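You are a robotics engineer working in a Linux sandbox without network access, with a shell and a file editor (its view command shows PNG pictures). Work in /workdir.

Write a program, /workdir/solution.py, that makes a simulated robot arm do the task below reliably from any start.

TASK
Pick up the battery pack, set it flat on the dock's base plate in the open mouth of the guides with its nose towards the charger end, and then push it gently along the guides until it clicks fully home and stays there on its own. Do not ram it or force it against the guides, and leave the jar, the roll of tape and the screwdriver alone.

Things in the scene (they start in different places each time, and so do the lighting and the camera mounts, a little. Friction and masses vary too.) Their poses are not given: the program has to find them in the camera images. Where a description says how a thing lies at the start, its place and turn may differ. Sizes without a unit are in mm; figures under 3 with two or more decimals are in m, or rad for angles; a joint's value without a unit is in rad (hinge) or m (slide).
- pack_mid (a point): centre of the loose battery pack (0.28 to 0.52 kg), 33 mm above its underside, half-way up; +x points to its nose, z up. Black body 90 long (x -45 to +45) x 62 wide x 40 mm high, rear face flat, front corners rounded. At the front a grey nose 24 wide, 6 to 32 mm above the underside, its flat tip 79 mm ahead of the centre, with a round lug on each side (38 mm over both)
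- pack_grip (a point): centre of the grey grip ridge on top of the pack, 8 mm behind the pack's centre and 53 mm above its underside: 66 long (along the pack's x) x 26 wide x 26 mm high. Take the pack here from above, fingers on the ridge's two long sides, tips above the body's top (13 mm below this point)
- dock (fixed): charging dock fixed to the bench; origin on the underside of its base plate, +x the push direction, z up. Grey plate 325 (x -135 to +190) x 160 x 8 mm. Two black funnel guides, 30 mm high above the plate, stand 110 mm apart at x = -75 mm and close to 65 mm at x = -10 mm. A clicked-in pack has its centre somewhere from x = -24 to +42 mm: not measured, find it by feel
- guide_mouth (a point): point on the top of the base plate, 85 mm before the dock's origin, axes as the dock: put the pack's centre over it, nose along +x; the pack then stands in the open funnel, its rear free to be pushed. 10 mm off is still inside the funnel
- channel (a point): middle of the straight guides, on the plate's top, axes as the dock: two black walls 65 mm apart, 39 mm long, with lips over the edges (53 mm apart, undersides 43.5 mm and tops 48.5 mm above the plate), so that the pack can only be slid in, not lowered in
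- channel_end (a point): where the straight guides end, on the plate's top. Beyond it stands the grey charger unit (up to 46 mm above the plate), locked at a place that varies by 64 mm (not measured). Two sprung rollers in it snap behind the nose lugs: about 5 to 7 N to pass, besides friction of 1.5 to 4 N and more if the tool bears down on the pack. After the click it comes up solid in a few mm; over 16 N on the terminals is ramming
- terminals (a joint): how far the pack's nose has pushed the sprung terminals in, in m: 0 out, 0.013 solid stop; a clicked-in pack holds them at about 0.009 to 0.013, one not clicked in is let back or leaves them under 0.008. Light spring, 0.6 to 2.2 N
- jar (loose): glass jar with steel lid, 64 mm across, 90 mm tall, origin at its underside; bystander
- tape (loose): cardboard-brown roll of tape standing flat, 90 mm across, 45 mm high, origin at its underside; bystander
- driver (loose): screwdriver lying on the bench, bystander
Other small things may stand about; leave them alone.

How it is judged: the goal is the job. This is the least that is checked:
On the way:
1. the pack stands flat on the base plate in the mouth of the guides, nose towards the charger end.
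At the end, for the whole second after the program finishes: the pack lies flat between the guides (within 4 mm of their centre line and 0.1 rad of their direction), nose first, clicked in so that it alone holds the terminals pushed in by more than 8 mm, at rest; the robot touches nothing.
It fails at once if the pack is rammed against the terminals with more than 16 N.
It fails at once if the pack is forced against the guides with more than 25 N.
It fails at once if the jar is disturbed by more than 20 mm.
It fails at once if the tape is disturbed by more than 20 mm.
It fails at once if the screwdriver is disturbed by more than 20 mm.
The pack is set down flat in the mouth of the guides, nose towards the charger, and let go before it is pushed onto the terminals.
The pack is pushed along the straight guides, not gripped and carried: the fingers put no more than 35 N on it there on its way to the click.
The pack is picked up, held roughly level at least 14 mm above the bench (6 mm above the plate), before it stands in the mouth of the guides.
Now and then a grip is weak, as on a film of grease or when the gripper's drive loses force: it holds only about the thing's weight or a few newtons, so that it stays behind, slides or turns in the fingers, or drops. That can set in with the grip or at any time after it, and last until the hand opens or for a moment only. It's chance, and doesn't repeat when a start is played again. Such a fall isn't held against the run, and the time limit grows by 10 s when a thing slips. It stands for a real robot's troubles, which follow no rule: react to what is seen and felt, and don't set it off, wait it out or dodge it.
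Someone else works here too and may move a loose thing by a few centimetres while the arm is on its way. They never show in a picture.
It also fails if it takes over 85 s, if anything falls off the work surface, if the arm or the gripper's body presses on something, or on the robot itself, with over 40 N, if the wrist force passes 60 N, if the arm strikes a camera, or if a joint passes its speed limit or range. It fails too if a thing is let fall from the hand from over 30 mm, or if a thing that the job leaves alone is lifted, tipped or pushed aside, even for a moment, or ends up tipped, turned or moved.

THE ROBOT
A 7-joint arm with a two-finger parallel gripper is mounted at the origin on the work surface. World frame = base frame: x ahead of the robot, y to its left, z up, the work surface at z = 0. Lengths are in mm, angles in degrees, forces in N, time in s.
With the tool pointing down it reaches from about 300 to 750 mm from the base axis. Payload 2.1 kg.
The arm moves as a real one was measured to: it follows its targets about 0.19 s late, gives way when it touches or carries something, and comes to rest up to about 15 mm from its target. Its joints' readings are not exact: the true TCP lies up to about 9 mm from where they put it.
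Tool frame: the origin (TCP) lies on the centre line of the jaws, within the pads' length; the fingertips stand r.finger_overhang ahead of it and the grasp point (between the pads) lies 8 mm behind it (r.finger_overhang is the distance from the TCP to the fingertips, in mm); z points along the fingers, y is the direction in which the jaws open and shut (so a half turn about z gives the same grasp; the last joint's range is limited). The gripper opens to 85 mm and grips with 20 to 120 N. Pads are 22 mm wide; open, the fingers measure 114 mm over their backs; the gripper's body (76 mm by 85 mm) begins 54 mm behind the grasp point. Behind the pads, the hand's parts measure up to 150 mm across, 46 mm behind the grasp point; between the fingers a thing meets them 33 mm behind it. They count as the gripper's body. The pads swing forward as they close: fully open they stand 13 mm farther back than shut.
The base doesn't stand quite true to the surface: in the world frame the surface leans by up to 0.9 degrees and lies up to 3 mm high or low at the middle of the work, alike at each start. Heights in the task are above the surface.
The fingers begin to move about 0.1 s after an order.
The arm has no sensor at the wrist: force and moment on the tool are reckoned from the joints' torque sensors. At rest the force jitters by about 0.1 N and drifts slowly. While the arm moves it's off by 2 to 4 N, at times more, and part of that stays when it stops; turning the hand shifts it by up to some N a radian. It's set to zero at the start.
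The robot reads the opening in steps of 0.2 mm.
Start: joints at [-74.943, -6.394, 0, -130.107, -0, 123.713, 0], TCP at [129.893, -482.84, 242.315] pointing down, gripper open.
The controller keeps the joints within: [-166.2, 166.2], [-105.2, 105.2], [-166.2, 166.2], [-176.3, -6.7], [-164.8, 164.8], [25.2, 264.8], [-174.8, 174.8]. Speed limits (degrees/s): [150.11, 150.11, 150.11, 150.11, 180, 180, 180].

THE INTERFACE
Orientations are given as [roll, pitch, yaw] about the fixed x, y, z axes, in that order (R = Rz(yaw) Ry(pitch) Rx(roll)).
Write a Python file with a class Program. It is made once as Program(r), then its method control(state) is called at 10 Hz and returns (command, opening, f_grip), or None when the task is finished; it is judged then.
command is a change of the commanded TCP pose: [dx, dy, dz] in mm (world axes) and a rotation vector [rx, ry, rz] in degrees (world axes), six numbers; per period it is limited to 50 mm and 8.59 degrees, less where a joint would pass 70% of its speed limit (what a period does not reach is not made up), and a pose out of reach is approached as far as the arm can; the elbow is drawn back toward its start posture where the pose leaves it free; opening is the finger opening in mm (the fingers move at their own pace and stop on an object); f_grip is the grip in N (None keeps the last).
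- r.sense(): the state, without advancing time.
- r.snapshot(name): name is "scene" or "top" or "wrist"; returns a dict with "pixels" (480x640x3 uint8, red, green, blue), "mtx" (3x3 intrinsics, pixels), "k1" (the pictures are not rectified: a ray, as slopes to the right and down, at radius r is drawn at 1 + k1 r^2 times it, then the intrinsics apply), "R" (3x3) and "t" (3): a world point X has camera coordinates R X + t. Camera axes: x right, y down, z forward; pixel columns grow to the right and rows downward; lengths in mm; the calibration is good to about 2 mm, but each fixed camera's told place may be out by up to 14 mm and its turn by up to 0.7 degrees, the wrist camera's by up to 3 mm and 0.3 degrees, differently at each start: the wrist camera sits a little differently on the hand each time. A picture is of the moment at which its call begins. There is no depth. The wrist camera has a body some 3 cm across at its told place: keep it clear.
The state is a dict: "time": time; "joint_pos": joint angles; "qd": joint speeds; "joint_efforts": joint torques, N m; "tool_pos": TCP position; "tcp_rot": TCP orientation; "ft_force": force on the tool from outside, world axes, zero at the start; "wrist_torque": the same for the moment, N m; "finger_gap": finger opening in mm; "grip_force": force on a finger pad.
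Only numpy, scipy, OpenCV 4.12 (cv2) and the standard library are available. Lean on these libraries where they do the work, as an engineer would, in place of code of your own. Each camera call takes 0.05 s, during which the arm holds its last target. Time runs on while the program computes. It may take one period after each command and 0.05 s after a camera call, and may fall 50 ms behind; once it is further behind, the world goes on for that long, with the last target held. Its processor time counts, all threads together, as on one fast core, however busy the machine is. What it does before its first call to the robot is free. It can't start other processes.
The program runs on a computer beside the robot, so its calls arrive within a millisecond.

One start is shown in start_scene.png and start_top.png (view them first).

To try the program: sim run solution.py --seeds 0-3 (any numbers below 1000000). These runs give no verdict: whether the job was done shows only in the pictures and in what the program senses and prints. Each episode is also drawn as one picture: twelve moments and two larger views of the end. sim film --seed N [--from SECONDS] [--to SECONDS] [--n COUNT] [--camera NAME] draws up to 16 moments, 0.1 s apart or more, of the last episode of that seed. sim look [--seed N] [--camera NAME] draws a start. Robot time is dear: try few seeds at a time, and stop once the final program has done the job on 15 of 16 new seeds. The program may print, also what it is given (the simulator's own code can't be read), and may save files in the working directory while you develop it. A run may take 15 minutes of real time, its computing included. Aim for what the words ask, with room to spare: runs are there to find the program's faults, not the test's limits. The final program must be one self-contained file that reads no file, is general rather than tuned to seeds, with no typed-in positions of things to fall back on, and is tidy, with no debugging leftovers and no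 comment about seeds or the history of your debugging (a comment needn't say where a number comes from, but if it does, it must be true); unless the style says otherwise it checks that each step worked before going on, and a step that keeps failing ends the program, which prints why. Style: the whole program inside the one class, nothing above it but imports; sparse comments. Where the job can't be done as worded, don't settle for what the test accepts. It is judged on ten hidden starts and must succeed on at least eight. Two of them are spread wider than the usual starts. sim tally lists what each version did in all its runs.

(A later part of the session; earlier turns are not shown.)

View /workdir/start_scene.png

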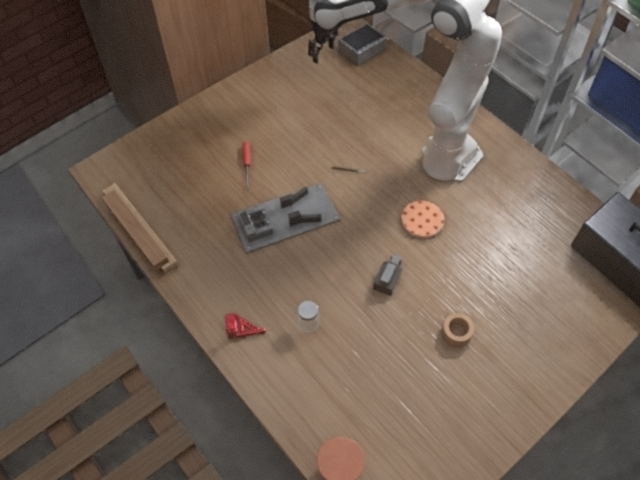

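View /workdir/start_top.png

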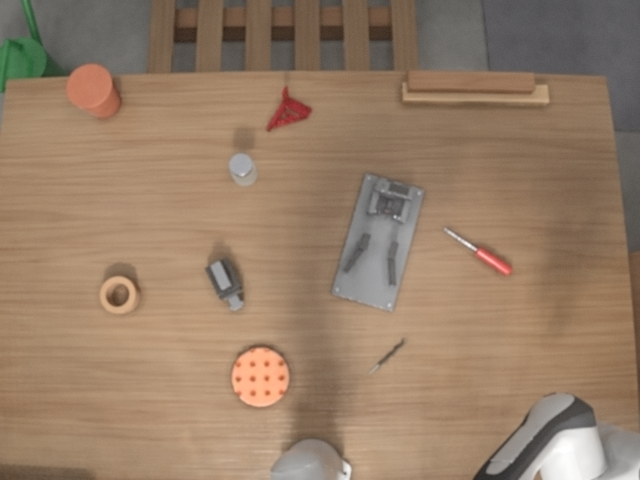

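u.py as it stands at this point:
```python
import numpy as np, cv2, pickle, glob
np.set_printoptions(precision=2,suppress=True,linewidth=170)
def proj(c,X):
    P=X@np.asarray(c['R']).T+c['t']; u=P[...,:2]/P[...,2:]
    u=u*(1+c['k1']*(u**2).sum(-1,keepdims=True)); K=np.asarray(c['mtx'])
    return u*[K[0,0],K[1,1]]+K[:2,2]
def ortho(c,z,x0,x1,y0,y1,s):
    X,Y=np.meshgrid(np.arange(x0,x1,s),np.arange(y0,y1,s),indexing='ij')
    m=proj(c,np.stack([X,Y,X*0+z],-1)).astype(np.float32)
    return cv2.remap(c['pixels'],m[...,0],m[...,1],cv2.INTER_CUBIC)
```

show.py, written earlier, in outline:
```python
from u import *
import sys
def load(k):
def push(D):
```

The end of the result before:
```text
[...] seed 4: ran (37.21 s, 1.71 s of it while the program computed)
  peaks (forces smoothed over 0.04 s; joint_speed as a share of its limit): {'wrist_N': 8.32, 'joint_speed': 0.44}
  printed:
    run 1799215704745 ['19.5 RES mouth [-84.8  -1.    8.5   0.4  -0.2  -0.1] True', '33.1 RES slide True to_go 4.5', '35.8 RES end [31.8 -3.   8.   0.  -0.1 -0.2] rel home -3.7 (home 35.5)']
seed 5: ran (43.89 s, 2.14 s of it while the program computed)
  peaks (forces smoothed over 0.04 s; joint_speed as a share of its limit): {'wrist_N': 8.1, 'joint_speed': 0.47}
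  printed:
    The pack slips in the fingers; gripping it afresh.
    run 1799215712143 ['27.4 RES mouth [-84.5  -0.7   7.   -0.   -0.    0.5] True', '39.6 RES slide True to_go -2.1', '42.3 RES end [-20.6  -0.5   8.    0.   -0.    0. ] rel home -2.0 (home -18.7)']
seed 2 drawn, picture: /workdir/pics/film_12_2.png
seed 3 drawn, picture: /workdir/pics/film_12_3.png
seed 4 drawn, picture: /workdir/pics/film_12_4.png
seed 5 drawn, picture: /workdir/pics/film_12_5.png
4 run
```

```bash
cd /workdir; python3 show.py 712143 z | awk '$1<20' | cut -c1-200 | grep -vE '^(8|9|1[5-9])\.[0-9] (reach_for|place)' | head -120; python3 show.py 704745 p | tail -95 | head -80
cat > ends.py <<'E'
from u import *
import show,sys
o=[]
for k in sys.argv[1:]:
    D=show.load(k); c=D['ims'][-1]; F=[f[3] for f in D['fits'] if f[0]==len(D['ims'])-1 and len(f[1])==172][0]
    X,Y=np.meshgrid(D['home']+np.arange(-60,140,.4),np.arange(-60,60,.4),indexing='ij'); m=proj(c,np.stack([X,Y,X*0+40],-1)@F[:3,:3].T+F[:3,3]).astype(np.float32)
    o.append(cv2.remap(c['pixels'],m[...,0],m[...,1],cv2.INTER_CUBIC))
o+=[o[0]*0]*(-len(o)%6 if len(o)>6 else 0)
cv2.imwrite('m2.png',np.vstack([np.hstack(o[k:k+6]) for k in range(0,len(o),6)])[...,::-1])
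E
python3 ends.py 081820 108288 -4 -3 -2 -1
```

View /workdir/m2.png

```text
0.0   fit 0 138 [ 622.2 -158.7   -0.     0.     0.   -16.4] 1.0 hand [-184.3  559.6 -241.6   -0.1   -0.1   58.5] dock None
0.0 survey_dock [ 129.8 -482.5  241.2    0.     0.1  -74.9] 85.491 [0. 0. 0.]
3.8   fit 1 138 [ 625.1 -166.8   -1.5   -0.2   -0.7  -15.9] 1.0 hand [  -1.3   -9.9 -175.    -0.7    0.3    1.2] dock [ 5.1 -7.  -1.5 -0.2 -0.7  0.5]
3.8 find_pack [ 626.1 -158.3  173.6    0.5   -0.9  -17.1] 85.077 [-1.6 -2.2 -0.2]
5.4   fit 2 128 [557.2 172.8  -5.1  -0.3  -0.5  24.3] 0.96 hand [ -19.5  -10.9 -170.1   -0.7   -1.2    5.1] dock [-158.6  307.9    1.     0.6    0.1   40.2]
5.4 pick [574.5 189.5 164.7   0.3   0.8  19.2] 85.077 [ 0.2 -2.5 -0.6]
5.4 reach_for [574.5 189.5 164.7   0.3   0.8  19.2] 85.077 [ 0.2 -2.5 -0.6]
6.5   fit 3 128 [555.8 173.9  -4.3  -0.5  -0.5  24.3] 0.91 hand [  2.    1.5 -97.   -0.8  -1.4   1. ] dock [-160.2  308.5    1.8    0.4    0.1   40.3]
8.0   fit 4 128 [555.3 174.   -4.1  -0.5  -0.5  24. ] 0.74 hand [ -1.3  -0.4 -58.6  -0.6  -0.5  -0.3] dock [-160.7  308.5    2.1    0.4    0.1   40. ]
9.1   fit 5 128 [555.5 174.6  -3.8  -0.5  -0.4  23.7] 0.68 hand [ -1.3   0.4 -56.1  -0.5  -0.4  -0.6] dock [-160.6  309.1    2.3    0.4    0.2   39.7]
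9.7   fit 6 128 [566.5 177.1  24.9  -0.8 -10.9  23.8] 0.7 hand [  6.8   0.6 -51.8  -0.5 -10.4  -0.2] dock [-150.2  314.3   30.9    0.1  -10.3   39.6]
11.3 let_go [553.8 174.   54.8   0.1   0.3  24.4] 24.839999999999996 [-0.1 -3.  -2.9]
12.5 find_pack [563.  174.7  98.   -0.5  -1.3  24.2] 51.956999999999994 [-0.2 -2.2 -0.2]
14.0   fit 7 128 [554.9 172.2  -4.7  -0.5  -0.3  24.3] 0.93 hand [ -34.1    5.1 -180.3    0.2    0.9    0.4] dock [-160.6  306.6    1.5    0.4    0.3   40.3]
14.0 pick [583.8 182.  176.4  -0.7  -1.2  24. ] 85.077 [-0.8 -3.5  1.1]
14.0 reach_for [583.8 182.  176.4  -0.7  -1.2  24. ] 85.077 [-0.8 -3.5  1.1]
15.0   fit 8 128 [553.8 173.8  -3.9  -0.7  -0.4  24.5] 0.91 hand [  2.1   3.5 -96.7  -0.4  -1.5   0.7] dock [-162.   307.9    2.3    0.2    0.2   40.5]
16.6   fit 9 128 [553.4 174.2  -3.6  -0.7  -0.5  24.1] 0.64 hand [ -1.   -0.6 -58.6  -0.7  -0.5  -0.5] dock [-162.5  308.2    2.6    0.2    0.1   40. ]
17.6   fit 10 128 [553.5 175.   -3.4  -0.6  -0.5  23.7] 0.75 hand [ -1.1   0.  -56.6  -0.7  -0.4  -0.8] dock [-162.6  309.     2.8    0.3    0.1   39.7]
18.3   fit 11 128 [557.4 174.1  21.1  -0.7  -1.   23.6] 0.71 hand [ -1.1   0.  -56.5  -0.6  -0.5  -0.9] dock [-158.2  309.    27.3    0.2   -0.4   39.5]
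19.3   fit 12 128 [557.8 173.2 113.7  -1.1  -1.3  23.7] 0.78 hand [ -0.7   0.1 -56.8  -0.6  -0.6  -0.8] dock [-156.   307.8  119.8   -0.2   -0.7   39.6]
5.4 reach_for [574.5 189.5 164.7   0.3   0.8  19.2] [ 4.1 -4.1 -5. ] [ 4.1 -4.1 -3. ] [ 0.2 -2.5 -0.6] 85.1 0
5.8 reach_for [576.8 183.2 163.3  -0.1   0.8  19.4] [ -2.3  -0.2 -16.8] [ -2.3  -0.2 -14.8] [ 0.  -3.7 -0.3] 85.1 0
5.9 reach_for [577.1 183.3 163.   -0.2   0.7  19.5] [ -7.8  -3.3 -33.6] [ -7.8  -3.3 -31.6] [-0.2 -3.3  0.7] 72.9 0
6.0 reach_for [576.7 182.5 159.4  -0.3   0.6  20. ] [-12.6  -5.5 -47.1] [-12.6  -5.5 -45.1] [ 0.6 -2.   1.9] 58.6 0
6.1 reach_for [573.7 180.7 149.   -0.3   0.5  20.8] [-13.7  -6.1 -49.9] [-13.7  -6.1 -47.9] [ 1.  -3.6  1.8] 52.0 0
6.2 reach_for [568.7 178.3 132.7  -0.1   0.5  21.6] [-10.2  -4.6 -38.8] [-10.2  -4.6 -36.8] [-0.4 -2.7  0.8] 52.0 0
6.3 reach_for [563.  175.7 114.7   0.1   0.7  22.4] [ -4.5  -2.  -20.8] [ -4.5  -2.  -18.8] [-0.5 -2.4 -1.4] 52.0 0
6.4 reach_for [558.4 173.4 100.2   0.3   0.9  23. ] [ 0.   0.3 -6.3] [ 0.   0.3 -4.3] [-0.  -3.1 -0.5] 52.0 0
6.5 reach_for [556.3 171.9  92.7   0.3   1.   23.3] [ 1.9  2.  -3.3] [ 2.4  2.4 -1.3] [-0.3 -2.3 -0.5] 52.0 0
6.6 reach_for [556.7 171.5  91.4   0.1   0.9  23.6] [ 1.3  2.5 -6.4] [ 2.1  3.4 -4.4] [ 0.2 -2.8  0.2] 52.0 0
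6.7 reach_for [557.5 172.1  91.3  -0.    0.7  23.8] [  0.3   2.2 -10.8] [ 1.3  3.4 -8.8] [ 0.6 -3.6  0.7] 52.0 0
6.8 reach_for [558.1 172.5  90.6  -0.2   0.5  23.9] [ -0.5   2.  -14.5] [  0.4   3.5 -12.5] [ 0.2 -3.7  1.3] 52.0 0
6.9 reach_for [558.  172.7  88.2  -0.3   0.3  24.1] [ -0.6   1.9 -16.6] [  0.3   3.7 -14.6] [-0.3 -3.2  0.4] 52.0 0
7.0 reach_for [557.5 173.   84.2  -0.4   0.1  24.3] [ -0.3   1.8 -17. ] [  0.6   3.8 -15. ] [-1.  -3.  -0.3] 52.0 0
7.1 reach_for [557.  173.4  79.4  -0.4   0.1  24.4] [  0.    1.6 -16.7] [  1.    3.9 -14.7] [-0.7 -3.5  0.5] 52.0 0
7.2 reach_for [556.5 173.8  74.4  -0.3   0.1  24.4] [  0.5   1.2 -13.7] [  1.6   3.7 -11.7] [-0.9 -3.6  0.5] 52.0 0
7.3 reach_for [556.3 174.1  69.6  -0.2   0.   24.4] [  0.7   0.8 -10.9] [ 1.9  3.5 -8.9] [-1.3 -3.4  0.4] 52.0 0
7.4 reach_for [556.2 174.5  65.6  -0.1   0.   24.5] [ 0.8  0.5 -8.9] [ 2.2  3.3 -6.9] [-0.6 -2.9  0.1] 52.0 0
7.5 reach_for [556.1 174.6  62.7  -0.    0.   24.4] [ 0.9  0.3 -8. ] [ 2.5  3.2 -6. ] [-0.3 -2.2  0.3] 52.0 0
7.6 reach_for [556.1 174.7  60.7  -0.    0.   24.4] [ 0.9  0.3 -8. ] [ 2.6  3.2 -6. ] [-0.6 -3.1  0.1] 52.0 0
7.7 reach_for [556.2 174.8  59.1   0.    0.   24.4] [ 0.8  0.2 -6.4] [ 2.7  3.1 -5.5] [-1.1 -3.4  0.4] 52.0 0
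7.8 reach_for [556.3 174.8  57.6   0.   -0.   24.4] [ 0.7  0.1 -4.9] [ 2.8  3.1 -5.2] [-1.  -2.9 -0.2] 52.0 0
7.9 reach_for [556.3 174.9  55.9   0.   -0.   24.4] [ 0.7  0.1 -3.3] [ 3.   3.1 -4.4] [-1.2 -3.4  0.6] 52.0 0
8.0 pick [556.3 174.9  54.5   0.   -0.   24.4] [ 0.7  0.1 -1.8] [ 3.   3.1 -3. ] [-0.4 -2.7  0.3] 52.0 0
8.2 pick [556.2 174.9  52.9   0.   -0.   24.4] [ 0.8  0.1 -0.2] [ 3.1  3.1 -1.3] [-1.  -2.3  1.1] 52.0 0
8.3 pick [556.1 174.9  52.4   0.    0.   24.4] [0.8 0.1 0.3] [ 3.1  3.1 -0.8] [-0.9 -2.4  0.7] 52.0 0
8.4 pick [556.2 174.9  52.3   0.    0.   24.3] [0.8 0.1 0.4] [ 3.1  3.1 -0.7] [-0.7 -2.6  0.9] 47.0 0
8.5 pick [556.2 174.9  52.2   0.    0.   24.3] [0.8 0.1 0.5] [ 3.1  3.1 -0.6] [-0.5 -2.4  0.9] 42.0 0
8.6 pick [556.2 174.9  52.1   0.    0.   24.3] [0.8 0.1 0.6] [ 3.1  3.1 -0.5] [-0.3 -2.5  0.9] 37.1 0
8.7 pick [556.2 174.9  52.    0.    0.   24.3] [0.8 0.1 0.7] [ 3.1  3.1 -0.4] [-0.3 -2.5  1. ] 32.1 0
8.8 pick [556.3 174.7  51.9   0.   -0.   24.3] [0.6 0.3 0.8] [ 3.   3.3 -0.3] [-0.7 -2.5  0.6] 27.1 0
8.9 pick [556.8 174.7  52.3   0.   -0.1  24.3] [0.2 0.3 0.4] [ 2.5  3.3 -0.8] [-2.9 -2.2  8.6] 24.8 73
9.0 pick [556.8 174.8  52.2  -0.   -0.1  24.3] [0.2 0.2 0.5] [ 2.5  3.2 -0.7] [-2.3 -3.9  5.3] 24.8 72
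9.1 pick [556.7 174.8  52.2  -0.   -0.1  24.3] [0.2 0.2 4.3] [1.9 2.4 7.7] [-2.3 -3.8  5.2] 24.8 72
9.2 pick [556.8 174.8  52.3  -0.   -0.1  24.3] [ 0.1  0.1 12.7] [ 1.2  1.6 20.6] [-1.9 -3.6  3.9] 24.8 72
9.3 pick [556.9 174.7  52.4  -0.   -0.1  24.3] [-0.1  0.1 21. ] [ 0.5  0.8 33.4] [-0.9 -3.5 -0.9] 24.8 71
9.4 pick [557.3 174.7  53.4  -0.   -0.2  24.2] [-0.6  0.1 23.9] [-0.6  0.1 40.9] [-0.8 -3.1 -3.7] 24.8 71
9.5 pick [558.6 174.7  58.1  -0.1  -0.4  24.1] [-1.8  0.1 19.1] [-1.8  0.1 36.1] [-0.7 -3.7 -4.3] 24.8 71
9.6 pick [559.3 174.1  67.2  -0.2  -0.4  24. ] [-2.6  0.6 10. ] [-2.6  0.6 27. ] [ 0.4 -2.9 -3. ] 24.8 71
9.7 pick [560.  173.8  76.7  -0.3  -0.5  24. ] [-3.3  0.9 -4.4] [-3.9  1.1 12.6] [-0.1 -2.5 -3.4] 24.8 71
10.1 pick [560.  174.   83.9  -0.4  -0.5  23.9] [ -3.2   0.8 -14.6] [-4.5  1.1  2.4] [ 0.  -3.  -4.2] 24.8 71
10.2 pick [559.5 173.8  83.5  -0.4  -0.5  24. ] [ -2.7   1.  -17.1] [-4.6  1.5 -0.1] [ 0.3 -2.9 -3.8] 24.8 71
10.3 pick [557.9 173.4  82.2  -0.4  -0.3  24. ] [ -1.2   1.4 -18.7] [-3.3  2.2 -1.7] [ 0.5 -3.3 -3.7] 24.8 71
10.4 pick [556.1 173.1  80.1  -0.3  -0.   24.1] [  0.6   1.6 -19.6] [-1.4  2.8 -2.6] [ 0.5 -3.2 -2.9] 24.8 71
10.5 pick [554.6 173.1  77.6  -0.2   0.2  24.1] [  2.2   1.7 -19.9] [ 0.6  3.2 -2.9] [ 0.2 -1.8 -3.2] 24.8 71
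10.6 pick [553.3 173.   74.8  -0.1   0.5  24.2] [  3.5   1.7 -20. ] [ 2.6  3.6 -3. ] [ 0.4 -3.2 -3.1] 24.8 71
10.7 pick [551.9 172.9  71.8  -0.    0.8  24.3] [  4.8   1.9 -20. ] [ 4.9  4.1 -3. ] [ 0.  -2.8 -2.6] 24.8 71
10.8 pick [550.7 172.7  69.    0.    1.   24.3] [  6.    2.1 -20.1] [ 7.3  4.7 -3.1] [-0.3 -3.1 -1.6] 24.8 71
10.9 pick [550.6 172.8  66.4   0.1   1.1  24.3] [  6.1   2.  -20.4] [ 8.7  5.1 -3.4] [-0.3 -3.3 -1.7] 24.8 71
11.0 pick [551.3 173.   63.7   0.1   0.9  24.4] [  5.5   1.7 -20.7] [ 9.1  5.1 -3.7] [-0.5 -2.7 -2.2] 24.8 71
11.1 pick [552.2 173.4  60.9   0.1   0.7  24.4] [  4.6   1.4 -20.7] [ 9.1  5.1 -3.7] [ 0.2 -3.  -2.7] 24.8 71
11.2 pick [553.  173.7  57.9   0.1   0.5  24.4] [  3.7   1.1 -20.6] [ 9.   4.9 -3.6] [-0.1 -3.  -3.6] 24.8 71
11.3 let_go [553.8 174.   54.8   0.1   0.3  24.4] [  3.    0.8 -17.6] [ 8.3  4.7 -0.6] [-0.1 -3.  -2.9] 24.8 71
11.4 let_go [554.3 174.3  52.4   0.1   0.2  24.4] [  2.5   0.5 -15.2] [7.8 4.4 1.8] [-0.8 -3.4  0.4] 24.8 72
11.5 let_go [555.7 174.9  53.    0.   -0.1  24.4] [  1.1  -0.1 -15.8] [6.4 3.8 1.2] [-0.5 -2.6  0.2] 38.1 0
11.6 let_go [556.4 175.1  53.3   0.   -0.2  24.4] [  0.4  -0.3 -16. ] [5.7 3.6 1. ] [-0.5 -2.6 -0.1] 51.5 0
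11.7 let_go [556.6 175.   53.3  -0.   -0.3  24.4] [  0.1  -0.2 -16.1] [5.4 3.6 0.9] [-0.6 -2.6  0.2] 52.0 0
11.8 let_go [556.7 175.   53.3  -0.   -0.3  24.4] [0.  0.  4.2] [ 4.2  3.1 19.8] [-1.1 -2.6  0.1] 52.0 0
11.9 let_go [556.8 175.   53.4  -0.   -0.3  24.4] [-0.1 -0.  14. ] [ 3.1  2.3 28.2] [-1.2 -2.8 -0.2] 52.0 0
12.0 let_go [558.9 175.6  55.6  -0.   -0.6  24.3] [-2.2 -0.7 23.7] [-0.1  0.9 36.5] [-0.9 -2.6 -0.4] 52.0 0
12.1 let_go [562.4 176.5  62.3  -0.1  -1.2  24.3] [-5.7 -1.5 26.9] [-4.7 -0.7 38.3] [-0.1 -2.7 -1.6] 52.0 0
12.2 let_go [563.8 176.3  71.8  -0.2  -1.3  24.2] [-7.1 -1.3 21.6] [-7.1 -1.3 31.6] [-0.4 -2.7 -1.1] 52.0 0
12.3 let_go [563.8 175.6  82.6  -0.3  -1.3  24.2] [-7.1 -0.7 10.7] [-7.1 -0.7 20.7] [-1.3 -4.2 -0.8] 52.0 0
12.4 let_go [563.3 175.   92.2  -0.4  -1.3  24.2] [-6.6 -0.   1.1] [-6.6 -0.  11.1] [ 0.6 -2.9 -0.1] 52.0 0
14.0 reach_for [583.8 182.  176.4  -0.7  -1.2  24. ] [ -1.4   2.3 -16.6] [-1.4  2.3 -8. ] [-0.8 -3.5  1.1] 85.1 0
14.3 reach_for [583.4 181.9 172.3  -0.7  -0.8  24. ] [ -6.2   0.2 -25.6] [ -6.2   0.2 -18.2] [-0.1 -2.8  0.2] 85.1 0
14.4 reach_for [583.1 181.7 171.1  -0.7  -0.7  24. ] [-12.8  -2.5 -41.5] [-12.8  -2.5 -35.5] [-0.3 -3.   0.9] 72.9 0
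14.5 reach_for [580.7 180.8 166.1  -0.6  -0.2  23.9] [-17.2  -4.4 -53.4] [-17.2  -4.4 -48.7] [-0.4 -2.2  2.2] 58.6 0
14.6 reach_for [576.2 179.  154.2  -0.5   0.3  23.9] [-17.9  -4.8 -54.6] [-17.9  -4.8 -51.3] [ 0.6 -2.2  2. ] 52.0 0
14.7 reach_for [570.3 176.8 136.4  -0.5   0.5  23.9] [-14.1  -3.5 -42.1] [-14.1  -3.5 -40.1] [-0.8 -2.9  1.3] 52.0 0
14.8 reach_for [563.5 174.3 116.9  -0.4   0.7  23.9] [ -7.3  -0.9 -22.5] [ -7.3  -0.9 -20.5] [-0.8 -2.5  1.2] 52.0 0
14.9 reach_for [557.8 172.1 101.1  -0.3   0.9  23.9] [-1.6  1.2 -6.7] [-1.6  1.2 -4.7] [-0.5 -3.9 -0.4] 52.0 0
16.6 pick [554.  175.1  55.    0.1  -0.   24.6] [ 0.9 -0.1 -1.8] [ 3.3  3.6 -3. ] [ 0.7 -3.2  0.7] 52.0 0
16.7 pick [553.9 175.1  53.3   0.1  -0.   24.6] [ 1.1 -0.1 -0.2] [ 3.4  3.6 -1.4] [-0.1 -2.6  0.8] 52.0 0
16.8 pick [553.9 175.1  52.8   0.1  -0.   24.6] [ 1.1 -0.1  0.3] [ 3.5  3.6 -0.9] [-0.7 -3.4  1.7] 52.0 0
16.9 pick [553.9 175.1  52.7   0.1  -0.   24.6] [ 1.1 -0.1  0.4] [ 3.4  3.6 -0.8] [-0.7 -3.4  1.9] 47.0 0
17.0 pick [553.9 175.2  52.7   0.1  -0.   24.6] [ 1.1 -0.1  0.4] [ 3.4  3.5 -0.8] [-0.8 -3.4  1.9] 42.0 0
17.1 pick [553.9 175.2  52.8   0.1  -0.   24.6] [ 1.1 -0.2  0.4] [ 3.4  3.5 -0.8] [-1.  -3.5  1.9] 37.1 0
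17.2 pick [553.9 175.3  52.8   0.1  -0.   24.6] [ 1.1 -0.2  0.4] [ 3.4  3.4 -0.8] [-0.8 -3.2  1.8] 32.1 0
17.3 pick [554.1 175.2  52.8   0.1  -0.   24.6] [ 0.9 -0.1  0.3] [ 3.3  3.6 -0.8] [-0.9 -3.3  1.6] 27.1 0
17.4 pick [554.5 175.2  53.2   0.1  -0.1  24.5] [ 0.5 -0.2 -0.1] [ 2.8  3.5 -1.3] [-3.2 -2.3  9. ] 24.6 73
17.5 pick [554.5 175.3  53.2   0.1  -0.1  24.6] [ 0.5 -0.3 -0.1] [ 2.8  3.4 -1.3] [-1.6 -3.6  3.4] 24.6 72
17.6 pick [554.5 175.3  53.2   0.1  -0.1  24.6] [ 0.4 -0.2  3.8] [2.2 2.5 7.2] [-1.7 -3.6  3. ] 24.6 72
17.8 pick [554.5 175.3  53.2   0.1  -0.1  24.5] [ 0.2 -0.1 12.5] [ 1.4  1.7 20.4] [-1.7 -3.6  3. ] 24.6 72
17.9 pick [554.6 175.3  53.4   0.1  -0.1  24.5] [-0.  -0.  20.9] [ 0.6  0.9 33.4] [-1.5 -3.4 -1.2] 24.6 71
18.0 pick [555.1 175.3  54.2   0.1  -0.2  24.5] [-0.6  0.1 24. ] [-0.6  0.1 41. ] [-0.8 -2.8 -4.4] 24.6 71
18.1 pick [556.3 175.1  58.9  -0.   -0.4  24.5] [-1.8  0.2 19.3] [-1.8  0.2 36.3] [-0.1 -3.9 -5.1] 24.6 71
18.2 pick [557.1 174.7  68.   -0.1  -0.4  24.5] [-2.6  0.7 10.2] [-2.6  0.7 27.2] [-1.2 -2.8 -3.8] 24.6 71
18.3 pick [557.8 174.4  77.6  -0.1  -0.5  24.4] [-3.3  1.   4.2] [-3.3  1.  21.2] [-0.2 -2.8 -3.3] 24.6 71
18.4 pick [558.3 174.4  84.8  -0.2  -0.7  24.4] [-3.8  0.9  6.6] [-3.8  0.9 23.6] [-0.4 -2.7 -3.1] 24.6 71
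18.5 pick [557.9 174.4  85.5  -0.2  -0.6  24.5] [-3.4  0.9 19.6] [-3.4  0.9 36.6] [-0.3 -2.8 -3.8] 24.6 71
18.6 pick [557.1 174.2  86.9  -0.2  -0.4  24.5] [-2.6  1.2 33.8] [-2.6  1.2 50.8] [-0.9 -2.6 -4.4] 24.6 71
18.7 pick [556.7 173.9  92.9  -0.2  -0.3  24.5] [-2.2  1.4 43.4] [-2.2  1.4 60.4] [-0.2 -2.8 -4.8] 24.6 71
18.8 pick [557.4 173.9 105.   -0.2  -0.2  24.5] [-2.9  1.4 45. ] [-2.9  1.4 62. ] [-0.7 -3.2 -4.9] 24.6 71
18.9 pick [558.4 174.  121.4  -0.3  -0.2  24.4] [-3.9  1.3 38.2] [-3.9  1.3 55.2] [-0.8 -3.  -3.7] 24.6 71
19.0 pick [559.1 174.  139.1  -0.3  -0.4  24.4] [-4.6  1.3 24.1] [-4.6  1.3 41.1] [-0.6 -3.  -3.6] 24.6 71
19.1 pick [559.  173.9 154.8  -0.4  -0.5  24.4] [-4.5  1.4  8.4] [-4.5  1.4 25.4] [-0.4 -2.7 -3.1] 24.6 71
19.2 pick [558.4 173.7 165.6  -0.4  -0.6  24.4] [-3.9  1.6 -2.4] [-3.9  1.6 14.6] [-0.7 -2.1 -2.6] 24.6 71
   25.1  -112.4     1.9    36.6    14.5    -2.4    -0.9     0.2     1.1     0.8     0.2   -10.3     0.3
   25.2  -109.8     1.5    36.6    14.5    -2.2    -0.8     0.8     1.5     0.2     0.1   -10.3     0.2
   25.3  -107.3     1.1    36.6    14.4    -1.9    -0.8    -0.8     0.8     0.7     0.1   -10.3     0.4
   25.4  -104.7     0.8    36.6    14.4    -1.7    -0.7    -0.3    -0.1     0.9     0.1   -10.3     0.4
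   25.5  -102.2     0.5    36.6    14.3    -1.4    -0.7     0.2     0.5     0.7     0.0   -10.2     0.3
   25.6   -99.6     0.2    36.5    14.3    -1.1    -0.6     0.2     1.0     0.5    -0.0   -10.2     0.3
   25.7   -97.0    -0.1    36.5    14.2    -0.9    -0.5     0.8     1.6     0.5    -0.0   -10.2     0.2
   25.8   -94.5    -0.3    36.5    14.1    -0.6    -0.5     0.3     0.7     1.2    -0.1   -10.2     0.3
   25.9   -91.9    -0.5    36.5    14.0    -0.4    -0.4     0.8     1.1     1.7    -0.1   -10.2     0.2
   26.0   -89.3    -0.7    36.5    14.0    -0.1    -0.4     0.4     1.7     0.9    -0.1   -10.2     0.2
   26.1   -86.7    -0.9    36.5    13.9     0.2    -0.3     0.1     1.6     0.8    -0.1   -10.2     0.3
   26.2   -84.2    -1.0    36.4    13.8     0.4    -0.2     0.9     1.5     0.7    -0.2   -10.2     0.2
   26.3   -81.6    -1.2    36.4    13.8     0.7    -0.2     0.5     1.0    -0.3    -0.2   -10.1     0.2
   26.4   -79.0    -1.3    36.4    13.7     0.9    -0.1    -0.4     0.7    -0.8    -0.2   -10.1     0.3
   26.5   -76.5    -1.4    36.4    13.7     1.1    -0.0    -0.7     0.5    -0.3    -0.2   -10.1     0.4
   26.6   -74.0    -1.4    36.4    13.6     1.4     0.0     0.2     0.7     0.4    -0.2   -10.1     0.3
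   26.7   -71.4    -1.5    36.4    13.5     1.6     0.1    -0.9     1.0     0.0    -0.2   -10.1     0.5
   26.8   -68.8    -1.6    36.4    13.5     1.8     0.2    -0.5     1.2     0.4    -0.2   -10.1     0.4
   26.9   -66.3    -1.6    36.3    13.4     2.0     0.2    -0.9     1.6     0.3    -0.2   -10.1     0.4
   27.0   -63.7    -1.7    36.3    11.9     2.2     0.3    -0.4     0.6     0.3    -0.3   -10.1     0.4
   27.1   -61.2    -1.6    36.3    10.4     2.3     0.4    -0.4     1.4     1.2    -0.3   -10.1     0.4
   27.2   -59.0    -1.5    36.3     9.2     2.4     0.5     0.6     1.5     1.3    -0.2   -10.1     0.2
   27.3   -57.4    -1.4    36.3     8.6     2.4     0.6     0.8     0.9     1.6    -0.2   -10.1     0.3
   27.4   -56.3    -1.2    36.3     8.4     2.4     0.6     0.6     1.4     1.6    -0.2   -10.1     0.3
   27.5   -55.3    -1.1    36.3     8.5     2.4     0.7     0.5     0.9     0.9    -0.2   -10.1     0.3
   27.6   -54.4    -1.0    36.3     8.6     2.3     0.8     0.7     0.6     1.0    -0.2   -10.1     0.3
   27.7   -53.4    -0.9    36.3     8.6     2.4     0.8     0.5     0.7     0.9    -0.2   -10.0     0.3
   27.8   -52.5    -0.8    36.3     8.6     2.3     0.9     0.5     0.4     0.0    -0.2   -10.0     0.3
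   27.9   -51.5    -0.7    36.3     8.6     2.3     0.9     0.6     0.4     0.3    -0.2   -10.0     0.3
   28.0   -50.5    -0.7    36.3     8.6     2.2     0.9     0.2     0.1     0.3    -0.1   -10.0     0.4
   28.1   -49.5    -0.6    36.2     8.6     2.1     0.9     0.1    -0.0    -0.3    -0.1   -10.0     0.4
   28.2   -48.5    -0.6    36.2     8.6     2.1     0.9     0.1     0.0    -0.6    -0.1   -10.0     0.3
   28.3   -47.5    -0.5    36.2     8.4     2.0     0.9     0.8     0.0    -0.9    -0.1   -10.0     0.3
   28.4   -46.5    -0.5    36.2     8.1     2.0     0.9     1.0    -0.2     0.2    -0.1   -10.0     0.3
   28.5   -45.6    -0.4    36.2     7.9     1.9     1.0     1.2    -0.3    -0.2    -0.1   -10.0     0.2
   28.6   -44.8    -0.3    36.2     7.8     1.9     1.0     0.8    -0.7     0.5    -0.1   -10.0     0.3
   28.7   -44.3    -0.3    36.2     8.0     1.8     1.0     0.2    -0.4     0.7    -0.1   -10.0     0.5
   28.8   -44.3    -0.3    36.2     8.7     1.8     0.9    -0.3    -0.0     0.6    -0.2    -9.9     0.5
   28.9   -44.3    -0.3    36.2     9.3     1.8     1.0    -0.7    -0.4     1.0    -0.2    -9.9     0.6
   29.0   -44.2    -0.3    36.2    10.0     1.8     0.9    -1.3    -0.3     1.0    -0.2    -9.8     0.7
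   29.1   -44.2    -0.3    36.2    10.6     1.9     0.9    -1.5     0.4     1.2    -0.2    -9.7     0.7
   29.2   -44.1    -0.3    36.2    11.3     1.9     0.9    -2.0     0.5     1.4    -0.2    -9.7     0.8
   29.3   -44.1    -0.4    36.3    11.9     1.9     0.9    -2.2     0.5     0.9    -0.2    -9.6     0.9
   29.4   -44.0    -0.4    36.3    12.6     1.9     0.9    -2.5     0.4     1.2    -0.3    -9.6     0.9
   29.5   -44.0    -0.4    36.3    13.2     1.9     0.9    -3.1     0.4     1.2    -0.3    -9.5     1.1
   29.6   -44.0    -0.4    36.3    13.9     1.9     0.9    -3.5     0.1     1.3    -0.3    -9.4     1.1
   29.7   -43.9    -0.4    36.3    14.6     1.9     0.8    -3.9    -0.1     1.0    -0.3    -9.4     1.2
   29.8   -43.9    -0.4    36.3    15.2     1.9     0.8    -4.3    -0.1     1.1    -0.3    -9.3     1.3
   29.9   -43.8    -0.4    36.3    15.9     1.9     0.8    -4.3    -0.2     1.3    -0.3    -9.2     1.4
   30.0   -43.8    -0.4    36.4    16.5     1.9     0.8    -4.6    -0.2     1.5    -0.4    -9.2     1.4
   30.1   -43.7    -0.4    36.4    17.2     2.0     0.8    -5.0    -0.0     1.6    -0.4    -9.1     1.5
   30.2   -43.7    -0.4    36.4    17.9     2.0     0.8    -5.4     0.1     1.8    -0.4    -9.1     1.6
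   30.3   -43.7    -0.5    36.4    18.5     2.0     0.8    -5.5     0.4     1.9    -0.4    -9.0     1.6
   30.4   -43.5    -0.4    36.4    19.1     2.0     0.8    -5.3     0.6     1.5    -0.4    -8.9     1.5
   30.5   -43.1    -0.3    36.4    19.4     1.8     0.8    -5.4     0.7     1.0    -0.4    -8.9     1.5
   30.6   -42.4    -0.2    36.4    19.4     1.7     0.8    -5.5     1.2     1.4    -0.4    -8.9     1.5
   30.7   -41.3    -0.0    36.4    19.0     1.5     0.8    -4.6     1.9     1.1    -0.4    -9.0     1.3
   30.8   -39.7     0.1    36.4    13.7     1.4     0.8    -3.4     1.5     0.6    -0.4    -9.0     1.0
   30.9   -37.3     0.1    36.3    11.4     1.4     0.8    -2.1     1.0    -0.5    -0.4    -9.2     0.8
   31.0   -35.7     0.1    36.3     9.8     1.4     0.9    -1.5     0.3    -0.1    -0.4    -9.2     0.7
   31.1   -35.4     0.2    36.3     9.5     1.3     0.9    -1.4     0.0    -0.4    -0.3    -9.3     0.6
   31.2   -35.4     0.2    36.3     9.5     1.4     0.9    -1.3    -0.0    -0.5    -0.3    -9.3     0.6
   31.3   -35.4     0.2    36.3     9.5     1.4     0.9    -1.3     0.0    -0.5    -0.3    -9.3     0.6
   31.4   -35.4     0.2    36.3     9.5     1.4     0.9    -1.3     0.0    -0.5    -0.3    -9.3     0.6
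   31.5   -35.4     0.2    36.3    10.2     1.4     0.9    -1.3    -0.0    -0.5    -0.3    -9.3     0.6
   31.6   -35.4     0.2    36.3    10.9     1.4     0.9    -1.3    -0.1    -0.5    -0.3    -9.3     0.6
   31.7   -35.4     0.2    36.3    11.5     1.3     0.9    -1.3    -0.2    -0.6    -0.3    -9.3     0.6
   31.8   -35.0     0.3    36.3    11.8     1.3     0.9    -1.2    -0.1    -0.8    -0.3    -9.3     0.6
   31.9   -34.1     0.4    36.3    11.6     1.1     0.9    -0.1    -0.3    -1.0    -0.3    -9.3     0.4
   32.0   -32.6     0.4    36.3    10.9     1.2     0.9     0.5    -0.1    -0.3    -0.3    -9.4     0.3
   32.1   -30.5     0.3    36.5     9.5     1.2     0.7     0.5    -0.7     0.0    -0.3    -9.5     0.2
   32.2   -28.0     0.4    37.2     7.6     1.1    -0.0     1.3    -0.5    -0.4    -0.2    -9.7     0.1
   32.3   -27.2     0.4    37.3     7.5     1.1    -0.1    -0.8     0.0     0.8    -0.2    -9.7     0.4
   32.4   -27.1     0.4    37.3     8.2     1.1    -0.1    -1.6     0.1     0.6    -0.2    -9.7     0.6
   32.5   -27.1     0.4    37.3     8.9     1.1    -0.2    -1.8     0.1     0.6    -0.2    -9.7     0.7
   32.6   -27.1     0.4    37.3     9.5     1.1    -0.2    -2.0    -0.0     0.5    -0.2    -9.7     0.7
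   32.7   -27.1     0.4    37.4    10.2     1.1    -0.2    -2.3    -0.0     0.5    -0.2    -9.7     0.8
   32.8   -27.1     0.4    37.4    10.9     1.1    -0.2    -2.4    -0.1     0.5    -0.2    -9.7     0.8
   32.9   -27.0     0.4    37.4    11.6     1.1    -0.2    -3.2     0.1     0.8    -0.2    -9.7     1.0
   33.0   -27.0     0.3    37.4    12.2     1.2    -0.2    -3.1     0.3     0.6    -0.2    -9.6     0.9
```

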